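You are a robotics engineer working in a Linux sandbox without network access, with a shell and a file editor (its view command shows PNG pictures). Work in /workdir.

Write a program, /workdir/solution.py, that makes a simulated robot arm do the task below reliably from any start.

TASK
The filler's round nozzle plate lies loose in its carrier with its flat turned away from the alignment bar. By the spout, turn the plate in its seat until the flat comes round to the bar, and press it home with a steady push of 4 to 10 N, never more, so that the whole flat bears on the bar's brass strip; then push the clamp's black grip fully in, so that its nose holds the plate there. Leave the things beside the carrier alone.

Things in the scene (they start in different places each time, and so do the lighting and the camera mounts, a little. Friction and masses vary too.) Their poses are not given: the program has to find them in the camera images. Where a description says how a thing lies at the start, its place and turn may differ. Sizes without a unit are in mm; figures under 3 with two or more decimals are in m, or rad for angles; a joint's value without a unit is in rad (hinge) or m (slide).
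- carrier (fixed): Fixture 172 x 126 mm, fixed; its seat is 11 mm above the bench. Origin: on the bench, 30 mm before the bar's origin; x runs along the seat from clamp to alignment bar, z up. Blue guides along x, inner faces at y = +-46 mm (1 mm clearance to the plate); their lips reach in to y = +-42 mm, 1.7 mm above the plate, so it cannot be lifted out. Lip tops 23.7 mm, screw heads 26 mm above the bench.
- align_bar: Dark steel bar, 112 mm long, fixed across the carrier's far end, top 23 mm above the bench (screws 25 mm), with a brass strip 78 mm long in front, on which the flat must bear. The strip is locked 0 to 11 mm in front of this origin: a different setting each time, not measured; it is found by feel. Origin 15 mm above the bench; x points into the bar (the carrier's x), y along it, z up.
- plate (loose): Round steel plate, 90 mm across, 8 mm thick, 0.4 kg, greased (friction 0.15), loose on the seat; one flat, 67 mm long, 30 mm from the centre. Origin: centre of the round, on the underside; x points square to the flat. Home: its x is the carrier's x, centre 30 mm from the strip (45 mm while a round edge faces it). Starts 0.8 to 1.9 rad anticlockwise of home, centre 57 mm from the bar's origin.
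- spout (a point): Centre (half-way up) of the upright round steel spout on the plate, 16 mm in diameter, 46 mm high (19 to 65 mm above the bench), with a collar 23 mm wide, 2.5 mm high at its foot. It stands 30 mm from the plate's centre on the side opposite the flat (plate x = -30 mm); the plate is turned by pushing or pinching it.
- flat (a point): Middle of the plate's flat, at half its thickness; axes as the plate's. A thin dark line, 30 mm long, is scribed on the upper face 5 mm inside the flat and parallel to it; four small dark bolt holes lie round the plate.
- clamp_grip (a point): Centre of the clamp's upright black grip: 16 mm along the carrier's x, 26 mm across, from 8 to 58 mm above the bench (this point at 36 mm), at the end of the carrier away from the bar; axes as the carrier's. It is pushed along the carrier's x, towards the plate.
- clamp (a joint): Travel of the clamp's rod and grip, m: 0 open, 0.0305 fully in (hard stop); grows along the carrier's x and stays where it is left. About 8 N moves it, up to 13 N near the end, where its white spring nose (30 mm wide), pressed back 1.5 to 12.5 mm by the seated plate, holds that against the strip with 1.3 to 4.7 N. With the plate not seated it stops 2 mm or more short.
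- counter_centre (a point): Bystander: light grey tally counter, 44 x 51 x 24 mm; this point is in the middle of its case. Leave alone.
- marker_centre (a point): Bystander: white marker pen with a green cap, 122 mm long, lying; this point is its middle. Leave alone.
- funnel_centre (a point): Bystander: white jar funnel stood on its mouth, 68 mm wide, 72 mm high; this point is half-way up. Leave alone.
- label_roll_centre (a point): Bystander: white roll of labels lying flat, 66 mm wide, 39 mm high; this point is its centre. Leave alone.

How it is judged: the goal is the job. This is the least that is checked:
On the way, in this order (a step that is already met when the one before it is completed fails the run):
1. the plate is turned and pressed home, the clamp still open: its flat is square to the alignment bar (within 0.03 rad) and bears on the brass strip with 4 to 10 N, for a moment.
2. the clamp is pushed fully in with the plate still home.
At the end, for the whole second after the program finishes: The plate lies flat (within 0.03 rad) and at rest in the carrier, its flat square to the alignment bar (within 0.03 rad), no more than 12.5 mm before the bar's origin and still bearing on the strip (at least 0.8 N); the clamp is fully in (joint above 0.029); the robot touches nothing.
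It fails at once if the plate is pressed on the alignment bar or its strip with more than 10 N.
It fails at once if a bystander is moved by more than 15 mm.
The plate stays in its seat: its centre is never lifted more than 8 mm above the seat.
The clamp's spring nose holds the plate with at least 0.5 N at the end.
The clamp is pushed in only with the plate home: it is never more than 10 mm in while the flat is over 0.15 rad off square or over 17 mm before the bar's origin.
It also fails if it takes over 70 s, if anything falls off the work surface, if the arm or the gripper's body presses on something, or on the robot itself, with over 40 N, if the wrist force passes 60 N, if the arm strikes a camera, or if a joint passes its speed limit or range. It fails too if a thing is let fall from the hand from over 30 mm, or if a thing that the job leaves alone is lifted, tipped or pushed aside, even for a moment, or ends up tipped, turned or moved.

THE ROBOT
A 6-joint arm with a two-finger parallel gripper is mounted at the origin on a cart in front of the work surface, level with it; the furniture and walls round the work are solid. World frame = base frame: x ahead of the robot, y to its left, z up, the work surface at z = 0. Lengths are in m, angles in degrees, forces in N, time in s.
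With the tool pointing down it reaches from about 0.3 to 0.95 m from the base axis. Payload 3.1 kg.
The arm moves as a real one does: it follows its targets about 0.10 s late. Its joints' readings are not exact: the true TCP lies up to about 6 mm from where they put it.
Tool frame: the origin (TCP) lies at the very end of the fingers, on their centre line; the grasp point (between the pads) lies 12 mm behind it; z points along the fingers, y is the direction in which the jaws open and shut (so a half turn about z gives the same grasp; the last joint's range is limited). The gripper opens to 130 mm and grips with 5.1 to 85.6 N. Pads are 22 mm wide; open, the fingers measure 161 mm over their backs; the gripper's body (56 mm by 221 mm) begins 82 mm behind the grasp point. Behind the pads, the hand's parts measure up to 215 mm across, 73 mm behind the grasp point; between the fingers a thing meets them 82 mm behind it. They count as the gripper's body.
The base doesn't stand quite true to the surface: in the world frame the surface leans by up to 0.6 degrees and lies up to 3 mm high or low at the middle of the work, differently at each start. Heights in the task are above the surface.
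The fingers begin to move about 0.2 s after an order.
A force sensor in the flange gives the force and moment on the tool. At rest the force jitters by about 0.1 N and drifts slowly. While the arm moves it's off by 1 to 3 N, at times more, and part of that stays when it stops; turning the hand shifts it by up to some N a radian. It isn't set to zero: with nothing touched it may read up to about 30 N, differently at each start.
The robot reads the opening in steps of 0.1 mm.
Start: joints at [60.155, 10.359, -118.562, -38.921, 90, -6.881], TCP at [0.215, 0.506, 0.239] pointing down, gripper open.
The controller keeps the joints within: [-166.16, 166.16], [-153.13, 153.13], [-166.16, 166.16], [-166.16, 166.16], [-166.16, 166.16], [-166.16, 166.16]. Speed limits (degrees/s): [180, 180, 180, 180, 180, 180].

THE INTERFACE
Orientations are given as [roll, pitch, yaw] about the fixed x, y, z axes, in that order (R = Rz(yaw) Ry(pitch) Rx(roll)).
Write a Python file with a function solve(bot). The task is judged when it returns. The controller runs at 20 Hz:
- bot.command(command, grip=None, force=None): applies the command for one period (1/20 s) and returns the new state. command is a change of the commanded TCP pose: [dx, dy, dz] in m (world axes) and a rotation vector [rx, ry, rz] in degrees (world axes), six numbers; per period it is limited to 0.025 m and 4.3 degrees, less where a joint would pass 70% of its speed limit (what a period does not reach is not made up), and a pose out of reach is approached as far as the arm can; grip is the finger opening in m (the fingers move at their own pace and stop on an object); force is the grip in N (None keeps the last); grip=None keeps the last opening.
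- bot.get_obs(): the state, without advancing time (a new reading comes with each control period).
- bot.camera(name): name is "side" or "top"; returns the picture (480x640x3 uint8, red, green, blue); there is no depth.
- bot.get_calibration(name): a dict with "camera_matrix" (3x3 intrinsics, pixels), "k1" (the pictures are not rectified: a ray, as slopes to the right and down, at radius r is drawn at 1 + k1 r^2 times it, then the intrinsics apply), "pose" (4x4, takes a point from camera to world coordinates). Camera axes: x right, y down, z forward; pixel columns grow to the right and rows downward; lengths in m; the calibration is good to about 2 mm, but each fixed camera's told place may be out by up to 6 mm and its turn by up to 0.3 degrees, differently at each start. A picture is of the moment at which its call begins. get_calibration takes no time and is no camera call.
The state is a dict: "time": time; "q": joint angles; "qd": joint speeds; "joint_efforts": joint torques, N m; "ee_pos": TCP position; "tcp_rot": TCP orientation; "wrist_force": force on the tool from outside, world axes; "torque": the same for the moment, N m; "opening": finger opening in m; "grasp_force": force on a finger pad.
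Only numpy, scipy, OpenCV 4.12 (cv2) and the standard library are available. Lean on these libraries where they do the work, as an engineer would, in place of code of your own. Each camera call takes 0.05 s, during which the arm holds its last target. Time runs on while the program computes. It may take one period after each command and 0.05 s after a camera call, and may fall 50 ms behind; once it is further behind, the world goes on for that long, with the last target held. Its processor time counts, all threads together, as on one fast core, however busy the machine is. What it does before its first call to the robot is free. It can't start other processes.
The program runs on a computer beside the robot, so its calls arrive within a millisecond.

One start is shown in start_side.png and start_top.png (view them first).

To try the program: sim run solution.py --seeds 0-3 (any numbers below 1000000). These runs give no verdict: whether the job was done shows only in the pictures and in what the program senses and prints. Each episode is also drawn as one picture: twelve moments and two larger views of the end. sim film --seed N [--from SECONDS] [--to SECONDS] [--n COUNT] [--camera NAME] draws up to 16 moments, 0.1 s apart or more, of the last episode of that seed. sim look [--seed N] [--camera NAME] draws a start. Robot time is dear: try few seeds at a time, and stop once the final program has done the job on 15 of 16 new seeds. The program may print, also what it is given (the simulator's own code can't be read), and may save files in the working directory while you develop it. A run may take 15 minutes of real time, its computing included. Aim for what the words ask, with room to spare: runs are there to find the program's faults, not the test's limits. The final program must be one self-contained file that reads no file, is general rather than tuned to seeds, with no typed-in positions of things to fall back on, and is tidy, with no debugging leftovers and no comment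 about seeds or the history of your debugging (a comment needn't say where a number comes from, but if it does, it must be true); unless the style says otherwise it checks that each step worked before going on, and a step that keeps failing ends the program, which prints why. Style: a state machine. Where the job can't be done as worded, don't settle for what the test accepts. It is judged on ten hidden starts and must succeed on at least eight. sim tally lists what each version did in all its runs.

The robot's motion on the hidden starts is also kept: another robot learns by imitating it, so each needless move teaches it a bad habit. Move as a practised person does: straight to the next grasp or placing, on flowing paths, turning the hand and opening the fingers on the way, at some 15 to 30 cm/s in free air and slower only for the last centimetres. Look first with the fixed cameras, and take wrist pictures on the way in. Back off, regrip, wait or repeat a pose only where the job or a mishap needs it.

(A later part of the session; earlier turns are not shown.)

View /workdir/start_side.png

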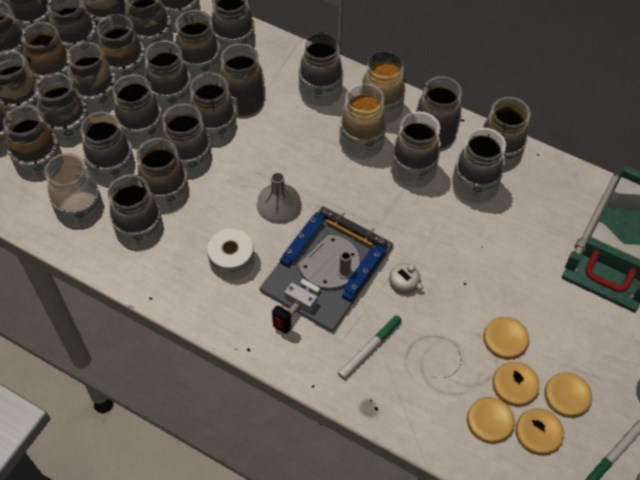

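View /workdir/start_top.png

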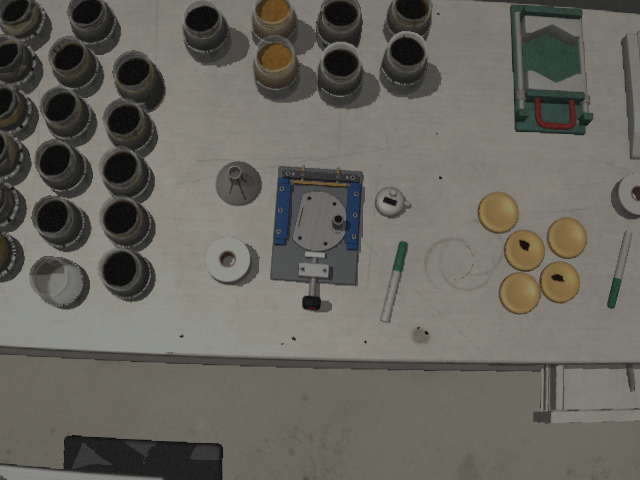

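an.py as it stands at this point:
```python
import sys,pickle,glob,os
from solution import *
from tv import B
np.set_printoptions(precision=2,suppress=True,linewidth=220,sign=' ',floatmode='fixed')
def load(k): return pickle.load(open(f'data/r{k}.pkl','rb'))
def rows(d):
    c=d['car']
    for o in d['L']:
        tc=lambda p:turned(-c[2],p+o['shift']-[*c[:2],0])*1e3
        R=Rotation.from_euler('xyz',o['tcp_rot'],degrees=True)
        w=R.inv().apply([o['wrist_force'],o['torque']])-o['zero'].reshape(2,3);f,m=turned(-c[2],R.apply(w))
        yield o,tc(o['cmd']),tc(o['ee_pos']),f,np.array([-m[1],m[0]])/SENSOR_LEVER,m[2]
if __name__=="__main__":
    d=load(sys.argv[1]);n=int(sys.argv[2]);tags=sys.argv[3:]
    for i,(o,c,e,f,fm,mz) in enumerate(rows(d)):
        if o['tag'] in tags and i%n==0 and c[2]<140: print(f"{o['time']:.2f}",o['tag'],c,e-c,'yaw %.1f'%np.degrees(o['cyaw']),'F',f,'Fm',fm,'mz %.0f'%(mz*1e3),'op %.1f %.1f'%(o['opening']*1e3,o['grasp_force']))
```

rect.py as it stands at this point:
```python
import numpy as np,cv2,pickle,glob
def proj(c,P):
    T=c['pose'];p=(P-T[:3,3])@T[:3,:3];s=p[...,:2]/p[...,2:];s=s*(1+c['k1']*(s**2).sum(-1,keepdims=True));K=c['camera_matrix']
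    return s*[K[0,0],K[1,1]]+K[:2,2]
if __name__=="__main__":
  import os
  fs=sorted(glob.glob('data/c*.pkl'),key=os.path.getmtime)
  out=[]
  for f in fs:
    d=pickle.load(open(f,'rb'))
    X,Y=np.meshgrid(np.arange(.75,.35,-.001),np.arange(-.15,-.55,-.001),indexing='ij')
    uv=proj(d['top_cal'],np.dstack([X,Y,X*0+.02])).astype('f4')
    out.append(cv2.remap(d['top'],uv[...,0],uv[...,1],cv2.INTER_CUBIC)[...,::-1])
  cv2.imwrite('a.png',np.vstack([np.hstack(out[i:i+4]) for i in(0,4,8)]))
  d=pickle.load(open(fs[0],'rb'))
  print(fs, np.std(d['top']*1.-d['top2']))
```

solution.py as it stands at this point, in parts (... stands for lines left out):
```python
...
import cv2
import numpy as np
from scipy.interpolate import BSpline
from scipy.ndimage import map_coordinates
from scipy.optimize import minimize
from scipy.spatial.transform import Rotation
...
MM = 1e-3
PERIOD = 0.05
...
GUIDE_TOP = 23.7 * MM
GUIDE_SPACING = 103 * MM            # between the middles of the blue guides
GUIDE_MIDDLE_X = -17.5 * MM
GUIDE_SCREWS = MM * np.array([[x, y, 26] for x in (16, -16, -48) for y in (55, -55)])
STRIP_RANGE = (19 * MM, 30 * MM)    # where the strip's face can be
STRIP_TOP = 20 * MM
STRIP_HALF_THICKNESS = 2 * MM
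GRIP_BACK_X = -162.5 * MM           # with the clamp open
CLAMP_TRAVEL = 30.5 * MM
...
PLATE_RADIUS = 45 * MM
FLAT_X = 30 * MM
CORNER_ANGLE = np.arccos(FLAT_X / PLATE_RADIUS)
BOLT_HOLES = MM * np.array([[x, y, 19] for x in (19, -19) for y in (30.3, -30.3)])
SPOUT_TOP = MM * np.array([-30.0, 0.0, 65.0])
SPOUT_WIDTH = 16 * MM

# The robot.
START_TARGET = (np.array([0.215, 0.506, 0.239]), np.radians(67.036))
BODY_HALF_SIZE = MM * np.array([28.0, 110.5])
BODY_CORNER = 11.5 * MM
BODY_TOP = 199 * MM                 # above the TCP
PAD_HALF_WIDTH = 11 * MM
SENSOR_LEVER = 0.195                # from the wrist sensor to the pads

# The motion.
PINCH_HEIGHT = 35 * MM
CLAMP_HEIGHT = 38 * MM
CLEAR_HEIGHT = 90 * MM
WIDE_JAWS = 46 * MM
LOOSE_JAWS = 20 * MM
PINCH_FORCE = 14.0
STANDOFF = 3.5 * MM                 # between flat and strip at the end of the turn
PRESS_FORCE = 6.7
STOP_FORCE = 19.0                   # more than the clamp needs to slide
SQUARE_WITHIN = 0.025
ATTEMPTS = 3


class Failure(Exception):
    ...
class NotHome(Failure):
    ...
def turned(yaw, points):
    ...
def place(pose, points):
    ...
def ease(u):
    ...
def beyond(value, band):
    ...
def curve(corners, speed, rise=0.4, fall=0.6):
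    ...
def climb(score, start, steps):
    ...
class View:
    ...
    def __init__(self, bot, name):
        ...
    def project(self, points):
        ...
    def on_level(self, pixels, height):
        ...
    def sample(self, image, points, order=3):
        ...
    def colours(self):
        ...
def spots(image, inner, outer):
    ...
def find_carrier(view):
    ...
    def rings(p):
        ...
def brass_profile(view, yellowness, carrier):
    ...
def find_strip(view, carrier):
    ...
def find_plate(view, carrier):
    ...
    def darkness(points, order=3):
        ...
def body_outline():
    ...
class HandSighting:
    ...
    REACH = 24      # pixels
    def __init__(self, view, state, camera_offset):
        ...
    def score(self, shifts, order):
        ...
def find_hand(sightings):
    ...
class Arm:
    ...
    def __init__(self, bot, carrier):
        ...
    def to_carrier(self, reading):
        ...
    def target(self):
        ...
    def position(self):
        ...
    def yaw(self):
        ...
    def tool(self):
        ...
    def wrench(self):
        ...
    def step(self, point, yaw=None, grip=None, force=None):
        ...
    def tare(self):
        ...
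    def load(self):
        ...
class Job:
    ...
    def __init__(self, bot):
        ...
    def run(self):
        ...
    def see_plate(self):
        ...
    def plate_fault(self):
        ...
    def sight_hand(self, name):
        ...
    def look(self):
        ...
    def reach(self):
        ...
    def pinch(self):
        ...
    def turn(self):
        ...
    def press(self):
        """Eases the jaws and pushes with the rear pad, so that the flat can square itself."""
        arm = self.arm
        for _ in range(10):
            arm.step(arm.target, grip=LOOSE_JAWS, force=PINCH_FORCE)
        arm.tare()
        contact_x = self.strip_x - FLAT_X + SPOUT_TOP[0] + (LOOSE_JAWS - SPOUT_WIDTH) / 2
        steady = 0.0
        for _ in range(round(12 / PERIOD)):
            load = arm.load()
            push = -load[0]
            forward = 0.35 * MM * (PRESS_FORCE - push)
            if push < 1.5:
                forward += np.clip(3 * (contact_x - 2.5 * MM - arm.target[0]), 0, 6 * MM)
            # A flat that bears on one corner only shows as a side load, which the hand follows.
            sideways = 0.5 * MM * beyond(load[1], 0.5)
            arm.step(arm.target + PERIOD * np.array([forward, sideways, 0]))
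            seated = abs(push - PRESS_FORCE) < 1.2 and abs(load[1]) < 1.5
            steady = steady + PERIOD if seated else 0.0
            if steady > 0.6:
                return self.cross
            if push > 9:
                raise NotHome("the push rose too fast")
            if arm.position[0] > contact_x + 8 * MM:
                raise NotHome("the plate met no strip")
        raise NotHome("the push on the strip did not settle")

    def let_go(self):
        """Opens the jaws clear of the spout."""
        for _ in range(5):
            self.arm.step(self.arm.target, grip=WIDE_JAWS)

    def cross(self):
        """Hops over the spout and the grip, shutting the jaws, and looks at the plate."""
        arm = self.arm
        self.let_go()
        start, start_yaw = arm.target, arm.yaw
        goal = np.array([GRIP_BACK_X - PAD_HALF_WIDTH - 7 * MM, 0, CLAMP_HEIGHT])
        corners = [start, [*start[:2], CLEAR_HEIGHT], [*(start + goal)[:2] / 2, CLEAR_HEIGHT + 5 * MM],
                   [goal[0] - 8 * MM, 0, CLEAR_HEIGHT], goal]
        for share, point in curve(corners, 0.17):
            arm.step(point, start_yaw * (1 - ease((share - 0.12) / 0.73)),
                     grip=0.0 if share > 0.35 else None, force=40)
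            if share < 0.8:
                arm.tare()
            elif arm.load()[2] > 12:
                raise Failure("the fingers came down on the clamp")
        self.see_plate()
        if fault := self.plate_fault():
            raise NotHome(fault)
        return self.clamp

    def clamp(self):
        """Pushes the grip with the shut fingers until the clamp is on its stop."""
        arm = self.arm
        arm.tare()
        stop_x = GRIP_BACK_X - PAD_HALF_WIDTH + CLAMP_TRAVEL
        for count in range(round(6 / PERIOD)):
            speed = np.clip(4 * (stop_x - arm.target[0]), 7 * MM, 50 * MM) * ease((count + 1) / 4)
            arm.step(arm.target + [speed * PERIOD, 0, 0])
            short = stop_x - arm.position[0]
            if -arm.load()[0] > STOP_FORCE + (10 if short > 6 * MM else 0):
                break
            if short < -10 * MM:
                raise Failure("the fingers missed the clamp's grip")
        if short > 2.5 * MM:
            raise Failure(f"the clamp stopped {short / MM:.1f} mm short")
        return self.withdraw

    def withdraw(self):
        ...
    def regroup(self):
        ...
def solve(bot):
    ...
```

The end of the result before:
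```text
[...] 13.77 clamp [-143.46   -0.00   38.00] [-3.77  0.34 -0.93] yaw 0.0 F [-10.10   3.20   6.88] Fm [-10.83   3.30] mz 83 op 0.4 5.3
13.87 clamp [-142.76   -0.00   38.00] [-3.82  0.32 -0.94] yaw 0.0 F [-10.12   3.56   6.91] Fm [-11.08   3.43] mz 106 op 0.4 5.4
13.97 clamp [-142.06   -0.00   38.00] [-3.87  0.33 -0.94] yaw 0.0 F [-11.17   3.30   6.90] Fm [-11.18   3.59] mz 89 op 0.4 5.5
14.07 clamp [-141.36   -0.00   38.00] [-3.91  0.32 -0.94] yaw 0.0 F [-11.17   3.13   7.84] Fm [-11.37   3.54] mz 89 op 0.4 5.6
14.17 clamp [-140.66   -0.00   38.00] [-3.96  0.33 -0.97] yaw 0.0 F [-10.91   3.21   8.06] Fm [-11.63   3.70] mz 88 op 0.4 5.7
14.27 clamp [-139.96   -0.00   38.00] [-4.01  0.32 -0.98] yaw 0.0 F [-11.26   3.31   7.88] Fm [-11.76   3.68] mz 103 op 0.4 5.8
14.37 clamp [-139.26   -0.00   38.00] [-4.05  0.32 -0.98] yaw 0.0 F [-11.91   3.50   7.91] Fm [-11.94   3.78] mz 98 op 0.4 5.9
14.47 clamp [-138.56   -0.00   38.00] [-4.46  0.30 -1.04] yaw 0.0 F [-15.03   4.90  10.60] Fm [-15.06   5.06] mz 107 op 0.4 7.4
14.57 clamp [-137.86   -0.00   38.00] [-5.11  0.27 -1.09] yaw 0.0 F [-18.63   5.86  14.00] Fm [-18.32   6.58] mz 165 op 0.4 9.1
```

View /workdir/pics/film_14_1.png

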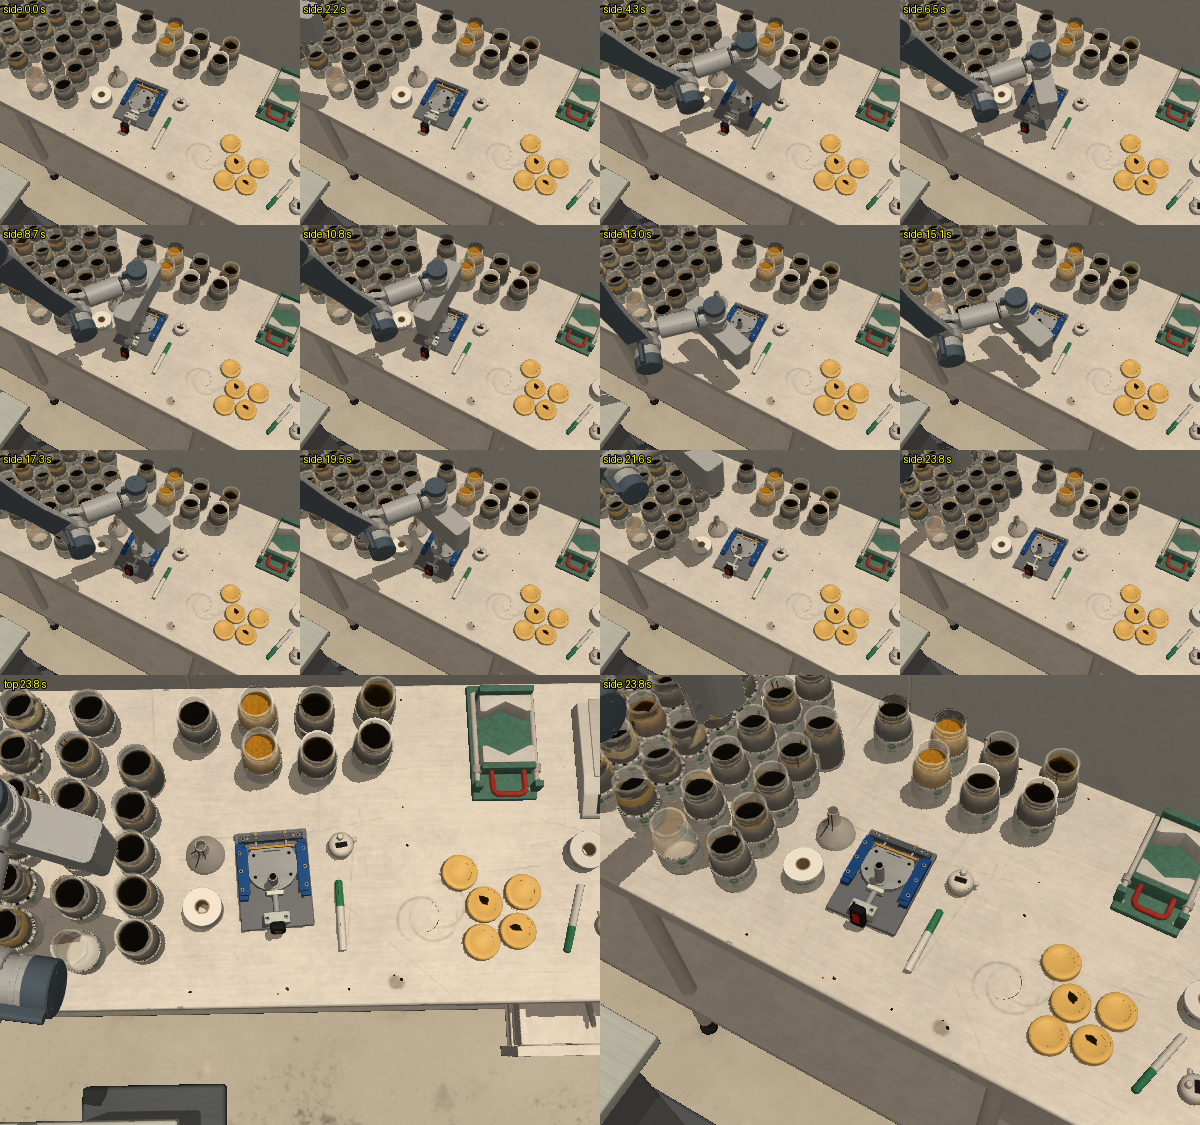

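```bash
cd /workdir; python3 an.py 2848162 1 cross | head -12; python3 an.py 2848162 1 clamp withdraw touch| sed -n 34,56p; sim film --seed 1 --from 10.5 --to 11.2 --n 8
```

```text
10.52 cross [-36.49  -0.13  36.79] [-0.99  0.16 -0.50] yaw -90.0 F [-6.17  0.55  5.09] Fm [-6.59  0.42] mz -6 op 20.0 2.9
10.57 cross [-36.49  -0.13  36.79] [-0.97  0.16 -0.48] yaw -90.0 F [-6.16  0.72  4.63] Fm [-6.57  0.48] mz -5 op 20.0 2.9
10.62 cross [-36.49  -0.13  36.79] [-0.98  0.16 -0.49] yaw -90.0 F [-5.87  1.05  4.89] Fm [-6.55  0.43] mz -8 op 20.0 2.9
10.67 cross [-36.49  -0.13  36.79] [-0.97  0.16 -0.49] yaw -90.0 F [-6.17  0.88  5.05] Fm [-6.53  0.41] mz 8 op 20.0 2.9
10.72 cross [-36.49  -0.13  36.79] [-0.33  0.56 -0.56] yaw -90.0 F [-0.44  0.14  0.00] Fm [ 0.07  0.01] mz -10 op 26.6 0.0
10.77 cross [-36.49  -0.13  36.88] [ 0.01  0.90 -0.70] yaw -90.0 F [-0.03 -0.03 -0.30] Fm [ 0.01  0.00] mz 4 op 37.7 0.0
10.82 cross [-36.49  -0.13  37.67] [ 0.16  1.07 -1.47] yaw -90.0 F [ 3.06 -0.08 -2.54] Fm [ 3.21 -0.18] mz 11 op 43.1 0.0
10.87 cross [-36.51  -0.13  39.64] [ 0.11  1.20 -3.57] yaw -90.0 F [ 1.42 -0.17 -1.09] Fm [ 1.66 -0.20] mz 1 op 45.0 0.0
10.92 cross [-36.62  -0.13  43.09] [-0.40  1.61 -7.01] yaw -90.0 F [ 0.26  0.37 -1.62] Fm [-0.09  0.08] mz -2 op 45.7 0.0
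10.97 cross [-36.94  -0.13  48.13] [ -0.58   1.66 -10.09] yaw -90.0 F [-0.72 -0.73 -0.45] Fm [-0.46 -0.42] mz 1 op 45.9 0.0
11.02 cross [-37.70  -0.13  54.61] [  0.24   1.97 -12.54] yaw -90.0 F [ 0.36  0.15 -0.64] Fm [ 0.22  0.11] mz 11 op 46.0 0.0
11.07 cross [-39.20  -0.13  62.18] [  1.63   2.11 -14.29] yaw -90.0 F [-0.15  0.15  0.16] Fm [ 0.25  0.11] mz -1 op 46.0 0.0
14.27 clamp [-139.96   -0.00   38.00] [-4.01  0.32 -0.98] yaw 0.0 F [-11.26   3.31   7.88] Fm [-11.76   3.68] mz 103 op 0.4 5.8
14.32 clamp [-139.61   -0.00   38.00] [-4.03  0.32 -0.99] yaw 0.0 F [-11.89   3.33   7.84] Fm [-11.86   3.76] mz 93 op 0.4 5.8
14.37 clamp [-139.26   -0.00   38.00] [-4.05  0.32 -0.98] yaw 0.0 F [-11.91   3.50   7.91] Fm [-11.94   3.78] mz 98 op 0.4 5.9
14.42 clamp [-138.91   -0.00   38.00] [-4.13  0.30 -1.00] yaw 0.0 F [-13.21   3.78   8.50] Fm [-13.23   4.32] mz 101 op 0.4 6.5
14.47 clamp [-138.56   -0.00   38.00] [-4.46  0.30 -1.04] yaw 0.0 F [-15.03   4.90  10.60] Fm [-15.06   5.06] mz 107 op 0.4 7.4
14.52 clamp [-138.21   -0.00   38.00] [-4.78  0.29 -1.07] yaw 0.0 F [-16.72   5.46  12.39] Fm [-16.73   5.80] mz 118 op 0.4 8.3
14.57 clamp [-137.86   -0.00   38.00] [-5.11  0.27 -1.09] yaw 0.0 F [-18.63   5.86  14.00] Fm [-18.32   6.58] mz 165 op 0.4 9.1
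14.62 clamp [-137.51   -0.00   38.00] [-5.44  0.26 -1.11] yaw 0.0 F [-19.84   6.83  15.26] Fm [-19.98   7.40] mz 182 op 0.4 9.9
14.67 touch [-137.59   -0.00   38.00] [-5.33  0.25 -1.13] yaw 0.0 F [-20.89   7.24  16.84] Fm [-21.30   8.00] mz 175 op 0.4 10.6
14.72 touch [-138.29   -0.00   38.02] [-4.64  0.26 -1.16] yaw 0.0 F [-21.29   7.27  17.20] Fm [-21.35   8.19] mz 175 op 0.4 10.6
14.77 touch [-140.01   -0.00   38.22] [-2.91  0.25 -1.36] yaw 0.0 F [-20.97   7.53  17.27] Fm [-21.33   8.10] mz 179 op 0.4 10.6
14.82 touch [-142.92   -0.00   39.11] [-0.06  0.23 -2.26] yaw 0.0 F [-17.43   6.80  15.52] Fm [-17.70   7.63] mz 155 op 0.4 9.0
14.87 touch [-146.61   -0.00   41.56] [ 3.35  0.33 -4.57] yaw 0.0 F [-2.56 -0.15  0.68] Fm [-2.65 -0.19] mz -8 op 0.4 1.4
14.92 touch [-150.16   -0.00   46.07] [ 6.06  1.21 -7.79] yaw 0.0 F [ 0.36  0.43 -1.56] Fm [ 0.18 -0.03] mz 12 op 0.4 0.0
14.97 touch [-152.97   -0.00   52.26] [  6.56   1.32 -10.54] yaw 0.0 F [ 0.36 -0.54 -0.96] Fm [ 0.07  0.01] mz -3 op 0.4 0.0
15.02 touch [-154.94   -0.00   59.40] [  5.51   1.18 -12.59] yaw 0.0 F [ 0.02 -0.78 -0.97] Fm [-0.16  0.20] mz 7 op 0.4 0.0
15.07 touch [-156.19   -0.00   66.74] [  3.65   0.43 -13.58] yaw 0.0 F [ 0.34  0.02 -0.28] Fm [-0.08  0.14] mz -14 op 0.4 0.0
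15.12 touch [-156.91    0.00   73.59] [  2.53   0.09 -13.28] yaw 0.0 F [-1.25 -0.80 -0.54] Fm [-0.50 -0.39] mz -7 op 0.4 0.0
15.17 touch [-157.28    0.00   79.46] [  1.49   0.41 -12.22] yaw 0.0 F [-0.01 -0.20 -0.11] Fm [-0.05  0.10] mz -4 op 0.4 0.0
15.22 touch [-157.44    0.00   84.05] [  0.33   1.17 -10.82] yaw 0.0 F [-0.80  0.51 -1.01] Fm [-0.36  0.21] mz -16 op 0.4 0.0
15.27 touch [-157.50   -0.00   87.24] [-0.17  1.42 -8.68] yaw 0.0 F [-0.47  1.08  0.25] Fm [-0.24  0.14] mz 8 op 0.4 0.0
15.32 touch [-157.51   -0.00   89.10] [-0.29  1.37 -6.22] yaw 0.0 F [ 0.50  0.55 -0.46] Fm [-0.04  0.11] mz 12 op 0.4 0.0
15.37 touch [-157.51    0.00   89.88] [-0.34  1.26 -3.98] yaw 0.0 F [ 0.59 -0.66  0.85] Fm [-0.03  0.14] mz 5 op 0.4 0.0
picture: /workdir/pics/part_0_1.png
```

View /workdir/pics/part_0_1.png

```bash
cd /workdir; python3 - <<'E'
import pickle,cv2,numpy as np
from rect import proj
L,pics,car,pl,sp,ct,cs=pickle.load(open('data/e1.pkl','rb'))
d=pickle.load(open('data/r2848162.pkl','rb'))
a=pics[3][2];b=d['pics'][-1][3]
u,v=proj(cs,sp+[0,0,0]).astype(int)
f=lambda a:cv2.resize((a[v-55:v+75,u-70:u+50,::-1]*1.6).clip(0,255).astype('u1'),None,fx=8,fy=8,interpolation=cv2.INTER_CUBIC)
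cv2.imwrite('a.png',np.hstack([f(a),f(b)]))
E
```

View /workdir/a.png

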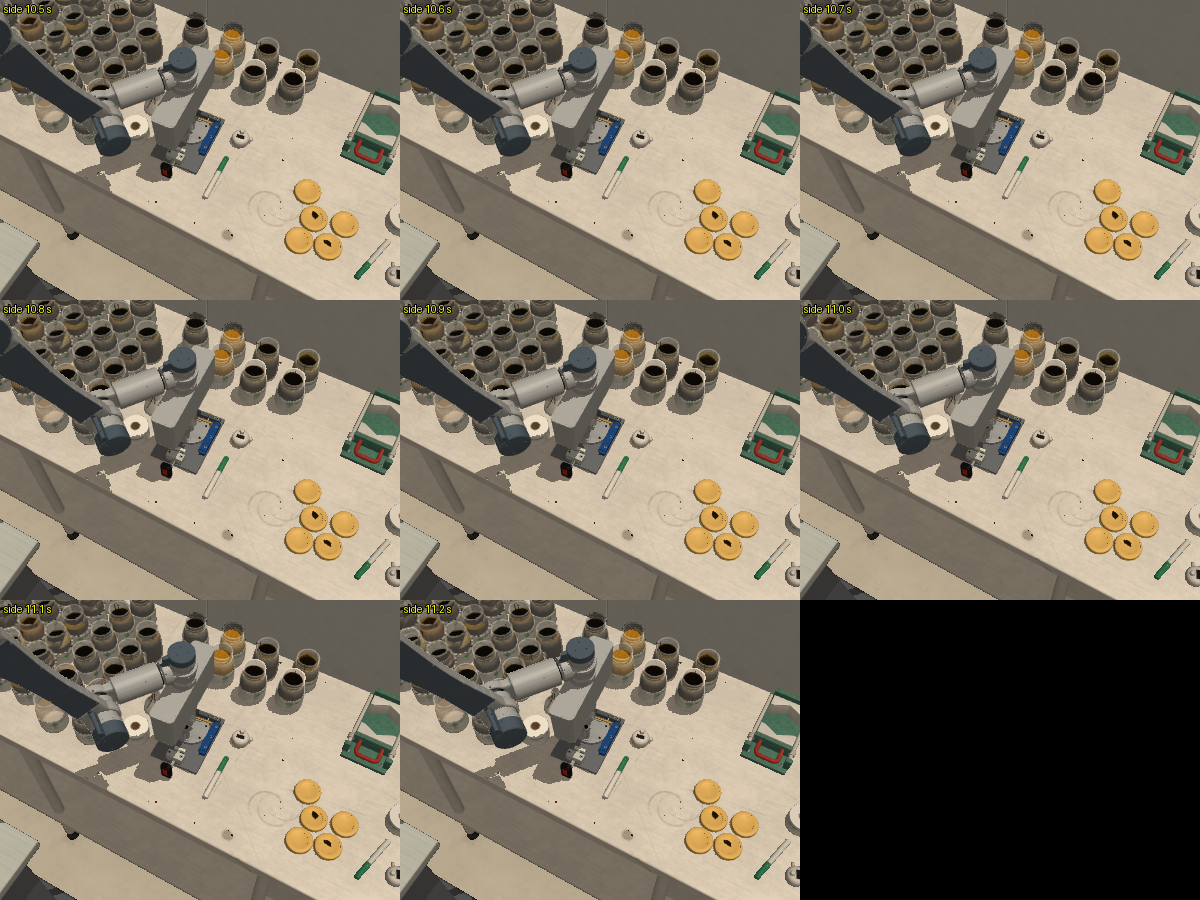

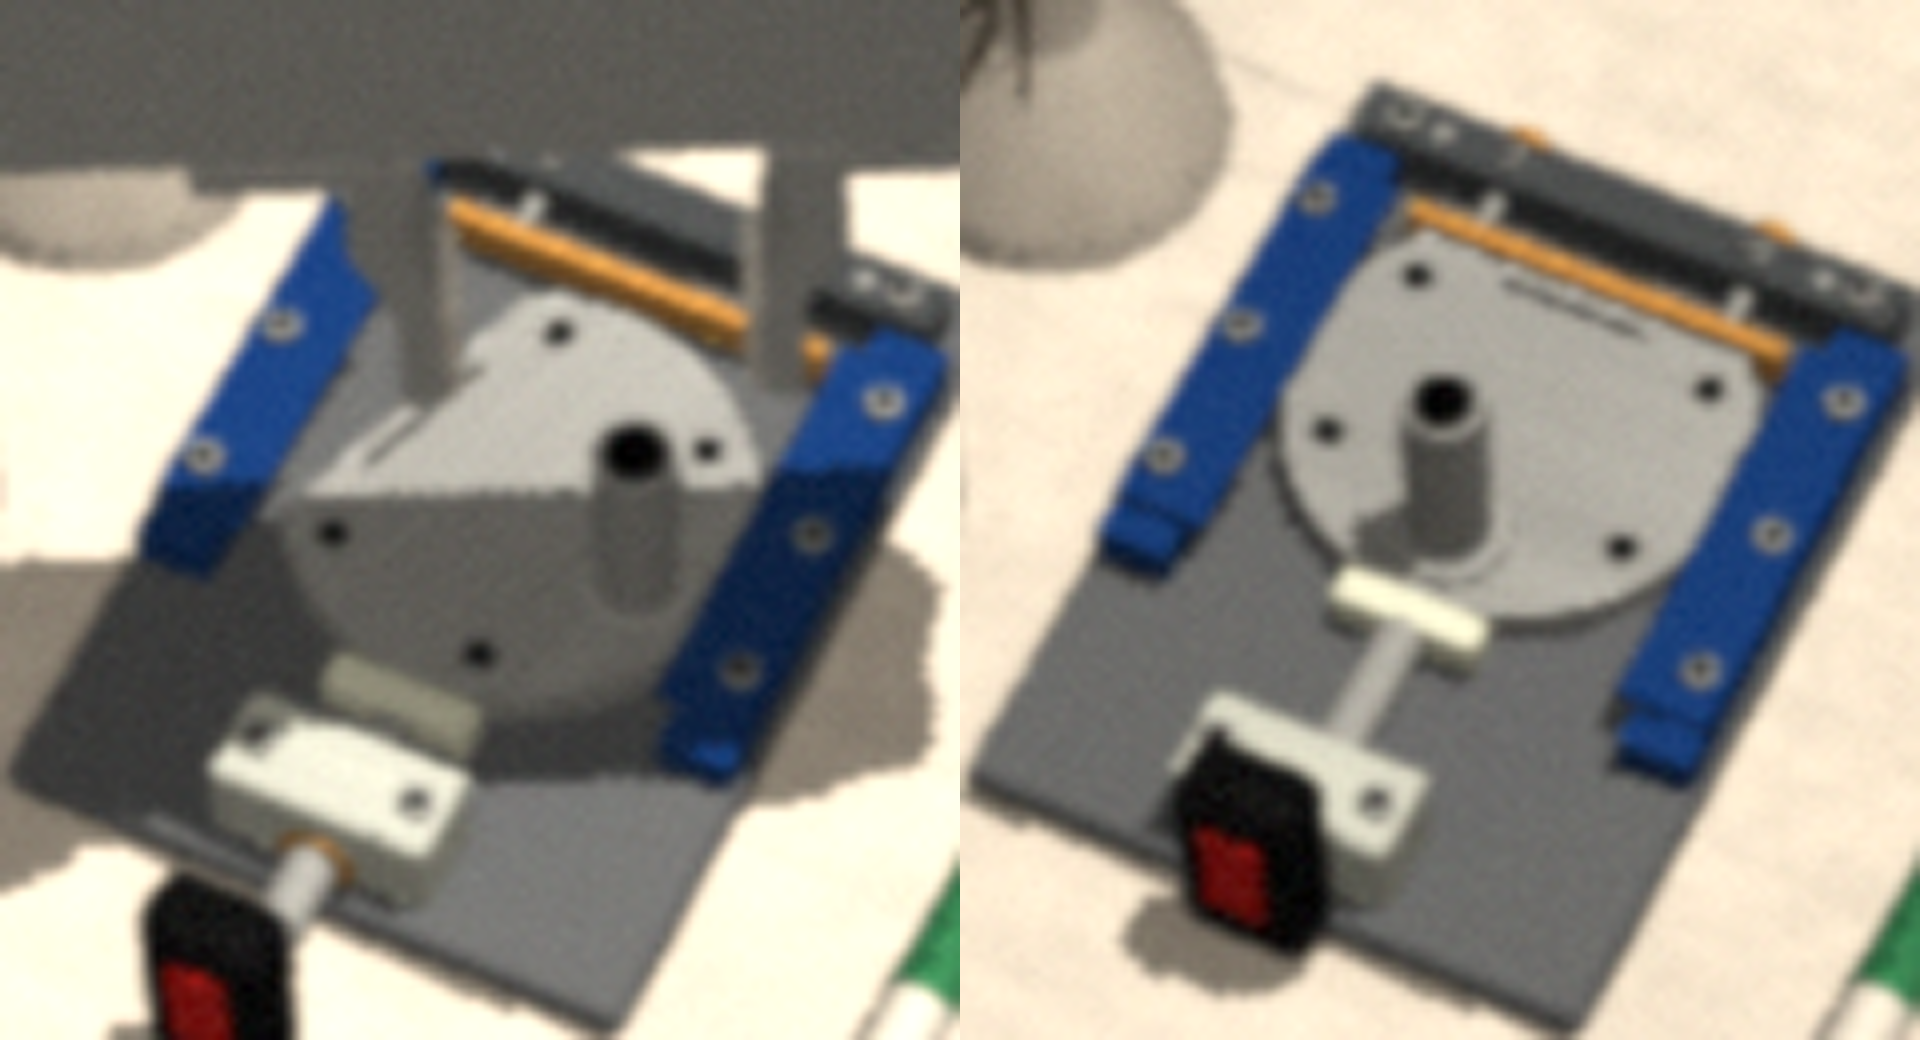

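```bash
cd /workdir; python3 - <<'E'
s=open('solution.py').read()
def R(a,b):
    global s
    assert s.count(a)==1,a
    s=s.replace(a,b)
R("SENSOR_LEVER = 0.195 ","SENSOR_LEVER = 0.203 ")
R("PRESS_FORCE = 6.7","PRESS_FORCE = 7.3                   # the seat's friction takes about 1 N of this")
R("LOOSE_JAWS = 20 * MM\n","LOOSE_JAWS = 20 * MM\nFREE_JAWS = 34 * MM\n")
R("self.arm.step(self.arm.target, grip=WIDE_JAWS)","self.arm.step(self.arm.target, grip=FREE_JAWS)")
R("""            forward = 0.35 * MM * (PRESS_FORCE - push)
            if push < 1.5:
                forward += np.clip(3 * (contact_x - 2.5 * MM - arm.target[0]), 0, 6 * MM)
""","""            forward = 0.32 * MM * (PRESS_FORCE - push)
""")
R("""        corners = [start, [*start[:2], CLEAR_HEIGHT], [*(start + goal)[:2] / 2, CLEAR_HEIGHT + 5 * MM],
                   [goal[0] - 8 * MM, 0, CLEAR_HEIGHT], goal]""","""        corners = [start, [*start[:2], 55 * MM], [*start[:2], CLEAR_HEIGHT],
                   [*(start + goal)[:2] / 2, CLEAR_HEIGHT], [goal[0] - 8 * MM, 0, CLEAR_HEIGHT], goal]""")
R("""            speed = np.clip(4 * (stop_x - arm.target[0]), 7 * MM, 50 * MM) * ease((count + 1) / 4)
            arm.step(arm.target + [speed * PERIOD, 0, 0])
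            short = stop_x - arm.position[0]
""","""            short = stop_x - arm.position[0]
            speed = np.clip(3 * (short - MM), 7 * MM, 50 * MM) * ease((count + 1) / 4)
            arm.step(arm.target + [speed * PERIOD, 0, 0])
""")
open('solution.py','w').write(s)
E
cat > sm.py <<'E'
from an import *
n=int(sys.argv[1]);ims=[]
for f in sorted(glob.glob('data/r*.pkl'),key=os.path.getmtime)[-n:]:
    d=pickle.load(open(f,'rb'));R=list(rows(d));T=lambda t:[r for r in R if r[0]['tag']==t]
    V=lambda p:View(B(p[3],d['cal'][p[0]]),0)
    p0=find_plate(V(d['pics'][0]),d['seen']['top'])
    print(f[6:-4],'T %.1f'%d['T'],'th0 %.2f'%p0[2],'psi %.2f'%d['car'][2],'strip %.1f'%(d['strip']*1e3),'shift',R[-1][0]['shift']*1e3)
    try:
        S=[HandSighting(V(p),p[2],np.r_[(d['seen'][p[0]]-d['car'])[:2],0]) for p in d['pics'][2:4]];h=find_hand(S)
        print('   hand q',np.array([s.score(h[None],1)[0]/np.median(s.fit) for s in S]),'pinch',np.abs([r[4] for r in T('pinch')[2:]]).max(0),end=' ')
        t=T('turn');print('turn Fx %.1f..%.1f Fy %.1f..%.1f Fz %.1f..%.1f'%tuple(g([x(r) for r in t]) for x in(lambda r:r[4][0],lambda r:r[4][1],lambda r:r[3][2]) for g in(min,max)),'n',len(t))
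        t=T('press')[10:];c=next(r for r in t if -r[4][0]>2.5);cx=d['strip']*1e3-58
        print('   press n',len(t),'peak %.2f'%max(-r[4][0] for r in t+T('cross')[:6]),'endFm',t[-1][4],'F',np.mean([r[3] for r in t[-6:]],0),'contact %.1f'%(c[2][0]-cx),'start %.1f'%(t[0][2][0]-cx),'y %.1f'%t[-1][2][1],'maxFy %.1f'%max(abs(r[4][1]) for r in t),'cross',np.abs([r[4] for r in T('cross')[6:]]).max(0))
        t=T('clamp');c=next(r for r in t if -r[4][0]>4);print('   clamp n',len(t),'first %.1f'%c[2][0],'end',t[-1][2],'peak %.1f'%max(-r[4][0] for r in t+T('withdraw')[:6]),end=' ')
    except Exception as e: print('ERR',repr(e))
    print('plate',*[(find_plate(V(p),d['seen'][p[0]])-[d['strip']-.03,0,0])*[1e3,1e3,100] for p in d['pics'][4:]])
    p=d['pics'][-2] if d['pics'][-1][0]=='side' else d['pics'][-1];v=V(p)
    X,Y=np.meshgrid(np.arange(.055,-.175,-.0005),np.arange(.07,-.07,-.0005),indexing='ij')
    uv=v.project(place(d['seen']['top'],np.dstack([X,Y,X*0+.02]))).astype('f4')
    ims.append((cv2.remap(v.rgb,uv[...,0],uv[...,1],cv2.INTER_CUBIC)[...,::-1]*1.5).clip(0,255).astype('u1'))
    def gx(v):
        xs=np.arange(-.175,-.1,.0001);g=np.mean([v.sample(v.rgb[...,0]-v.rgb[...,1],place(d['seen']['top'],np.c_[xs,xs*0+y,xs*0+.04])) for y in np.linspace(-.004,.004,9)],0)
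        w=np.maximum(g-(g.max()+np.median(g))/2,0);return np.average(xs,weights=w)
    print('   grip travel %.1f'%((gx(v)-gx(V(d['pics'][0])))*1e3))
while len(ims)%6: ims.append(ims[0]*0)
cv2.imwrite('a.png',np.vstack([np.hstack(ims[i:i+6]) for i in range(0,len(ims),6)]))
E
cat solution.py harness.py > dev.py; sim run dev.py --seeds 2-6; python3 sm.py 5
```

```text
seed 2: ran (18.71 s, 0.06 s of it while the program computed)
  peaks (forces smoothed over 0.04 s; joint_speed as a share of its limit): {'wrist_N': 30.29, 'joint_speed': 0.53}
  printed:
    Done: the plate is home and the clamp is in
    id 2575632 T 15.7083 shift [5.71 0.52 2.24] strip 19.882516684909792 plate [-9.88 -0.07 -0.04]
seed 3: ran (19.93 s, 0.13 s of it while the program computed)
  peaks (forces smoothed over 0.04 s; joint_speed as a share of its limit): {'wrist_N': 30.33, 'joint_speed': 0.55}
  printed:
    Done: the plate is home and the clamp is in
    id 2616956 T 16.875 shift [ 1.99 -5.01  2.46] strip 23.523229615980135 plate [-6.14 -0.65 -0.24]
seed 4: ran (19.92 s, 0.12 s of it while the program computed)
  peaks (forces smoothed over 0.04 s; joint_speed as a share of its limit): {'wrist_N': 31.73, 'joint_speed': 0.52}
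  printed:
    Done: the plate is home and the clamp is in
    id 2837622 T 16.8583 shift [-1.92 -1.58 -3.72] strip 24.316927269862877 plate [-5.37 -0.51 -0.06]
seed 5: ran (21.3 s)
  peaks (forces smoothed over 0.04 s; joint_speed as a share of its limit): {'wrist_N': 30.6, 'joint_speed': 0.54}
  printed:
    Done: the plate is home and the clamp is in
    id 2505658 T 18.3 shift [ 0.41 -1.9  -0.91] strip 20.081322827119372 plate [-9.6   0.01  0.18]
seed 6: ran (18.37 s, 0.07 s of it while the program computed)
  peaks (forces smoothed over 0.04 s; joint_speed as a share of its limit): {'wrist_N': 28.89, 'joint_speed': 0.53}
  printed:
    Done: the plate is home and the clamp is in
    id 2678645 T 15.375 shift [ 4.07 -1.15 -0.83] strip 24.16173077107347 plate [-5.77  1.08 -0.33]
seed 2 drawn, picture: /workdir/pics/film_19_2.png
seed 3 drawn, picture: /workdir/pics/film_19_3.png
seed 4 drawn, picture: /workdir/pics/film_19_4.png
seed 5 drawn, picture: /workdir/pics/film_19_5.png
seed 6 drawn, picture: /workdir/pics/film_19_6.png
5 run
2616956 T 16.9 th0 0.98 psi -0.15 strip 23.5 shift [ 1.99 -5.01  2.46]
   hand q [ 4.16  3.25] pinch [ 0.09  0.22] turn Fx -0.9..1.7 Fy -0.9..0.5 Fz -4.4..6.6 n 40
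   press n 87 peak 6.96 endFm [-6.86  0.90] F [-6.87  1.12  5.28] contact -1.2 start -5.4 y 0.2 maxFy 2.4 cross [ 3.37  0.57]
   clamp n 35 first -172.1 end [-142.48    0.09   37.00] peak 20.7 plate [ 0.34 -0.58 -0.20] [ 0.34 -0.65 -0.24] [ 0.36 -0.66 -0.29] [ 0.20 -0.55  0.29]
   grip travel 29.6
2837622 T 16.9 th0 0.99 psi -0.45 strip 24.3 shift [-1.92 -1.58 -3.72]
   hand q [ 4.24  3.27] pinch [ 0.20  0.16] turn Fx -0.7..2.0 Fy -1.4..-0.2 Fz -3.1..6.4 n 40
   press n 84 peak 7.11 endFm [-7.07  0.72] F [-6.66  0.58  6.27] contact 0.1 start -5.9 y 0.3 maxFy 0.9 cross [ 3.40  0.61]
   clamp n 38 first -170.6 end [-141.46   -0.36   36.89] peak 22.7 plate [ 0.30 -0.51  0.02] [ 0.32 -0.51 -0.06] [ 0.33 -0.50 -0.07] [ 0.27 -0.49 -0.13]
   grip travel 30.0
2505658 T 18.3 th0 0.85 psi -0.33 strip 20.1 shift [ 0.41 -1.90 -0.91]
   hand q [ 4.38  3.14] pinch [ 0.16  0.16] turn Fx 0.1..3.0 Fy -1.1..0.5 Fz -3.7..6.1 n 38
   press n 116 peak 6.86 endFm [-6.76  0.87] F [-6.10  1.02  5.84] contact -0.2 start -5.5 y 0.1 maxFy 1.9 cross [ 3.51  0.89]
   clamp n 36 first -170.7 end [-142.02    0.16   36.69] peak 22.1 plate [ 0.30  0.05  0.21] [ 0.32  0.01  0.18] [ 0.33 -0.02  0.06] [ 0.47  0.37  0.17]
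   grip travel 29.6
2575632 T 15.7 th0 0.86 psi -0.45 strip 19.9 shift [ 5.71  0.52  2.24]
   hand q [ 4.28  3.04] pinch [ 0.45  0.26] turn Fx -1.1..1.3 Fy -0.9..0.1 Fz -3.6..7.0 n 38
   press n 66 peak 6.96 endFm [-6.96  1.13] F [-5.97  1.20  5.57] contact -2.5 start -5.2 y -0.3 maxFy 1.2 cross [ 3.39  0.60]
   clamp n 32 first -172.9 end [-143.20    0.23   36.84] peak 21.6 plate [ 0.24 -0.13 -0.04] [ 0.24 -0.07 -0.04] [ 0.25 -0.15 -0.04] [ 0.02  0.40 -0.41]
   grip travel 30.2
2678645 T 15.4 th0 1.16 psi -0.27 strip 24.2 shift [ 4.07 -1.15 -0.83]
   hand q [ 4.44  4.07] pinch [ 0.18  0.08] turn Fx -2.6..1.3 Fy -3.1..-0.1 Fz -3.4..7.5 n 43
   press n 59 peak 7.17 endFm [-7.12  0.41] F [-6.55  0.13  5.36] contact -2.4 start -5.9 y -0.4 maxFy 0.5 cross [ 3.46  0.55]
   clamp n 31 first -173.1 end [-143.70   -0.30   36.87] peak 20.9 plate [ 0.05  1.12 -0.20] [ 0.07  1.08 -0.33] [ 0.05  1.13 -0.23] [ 0.04  1.35  0.09]
   grip travel 30.1
```

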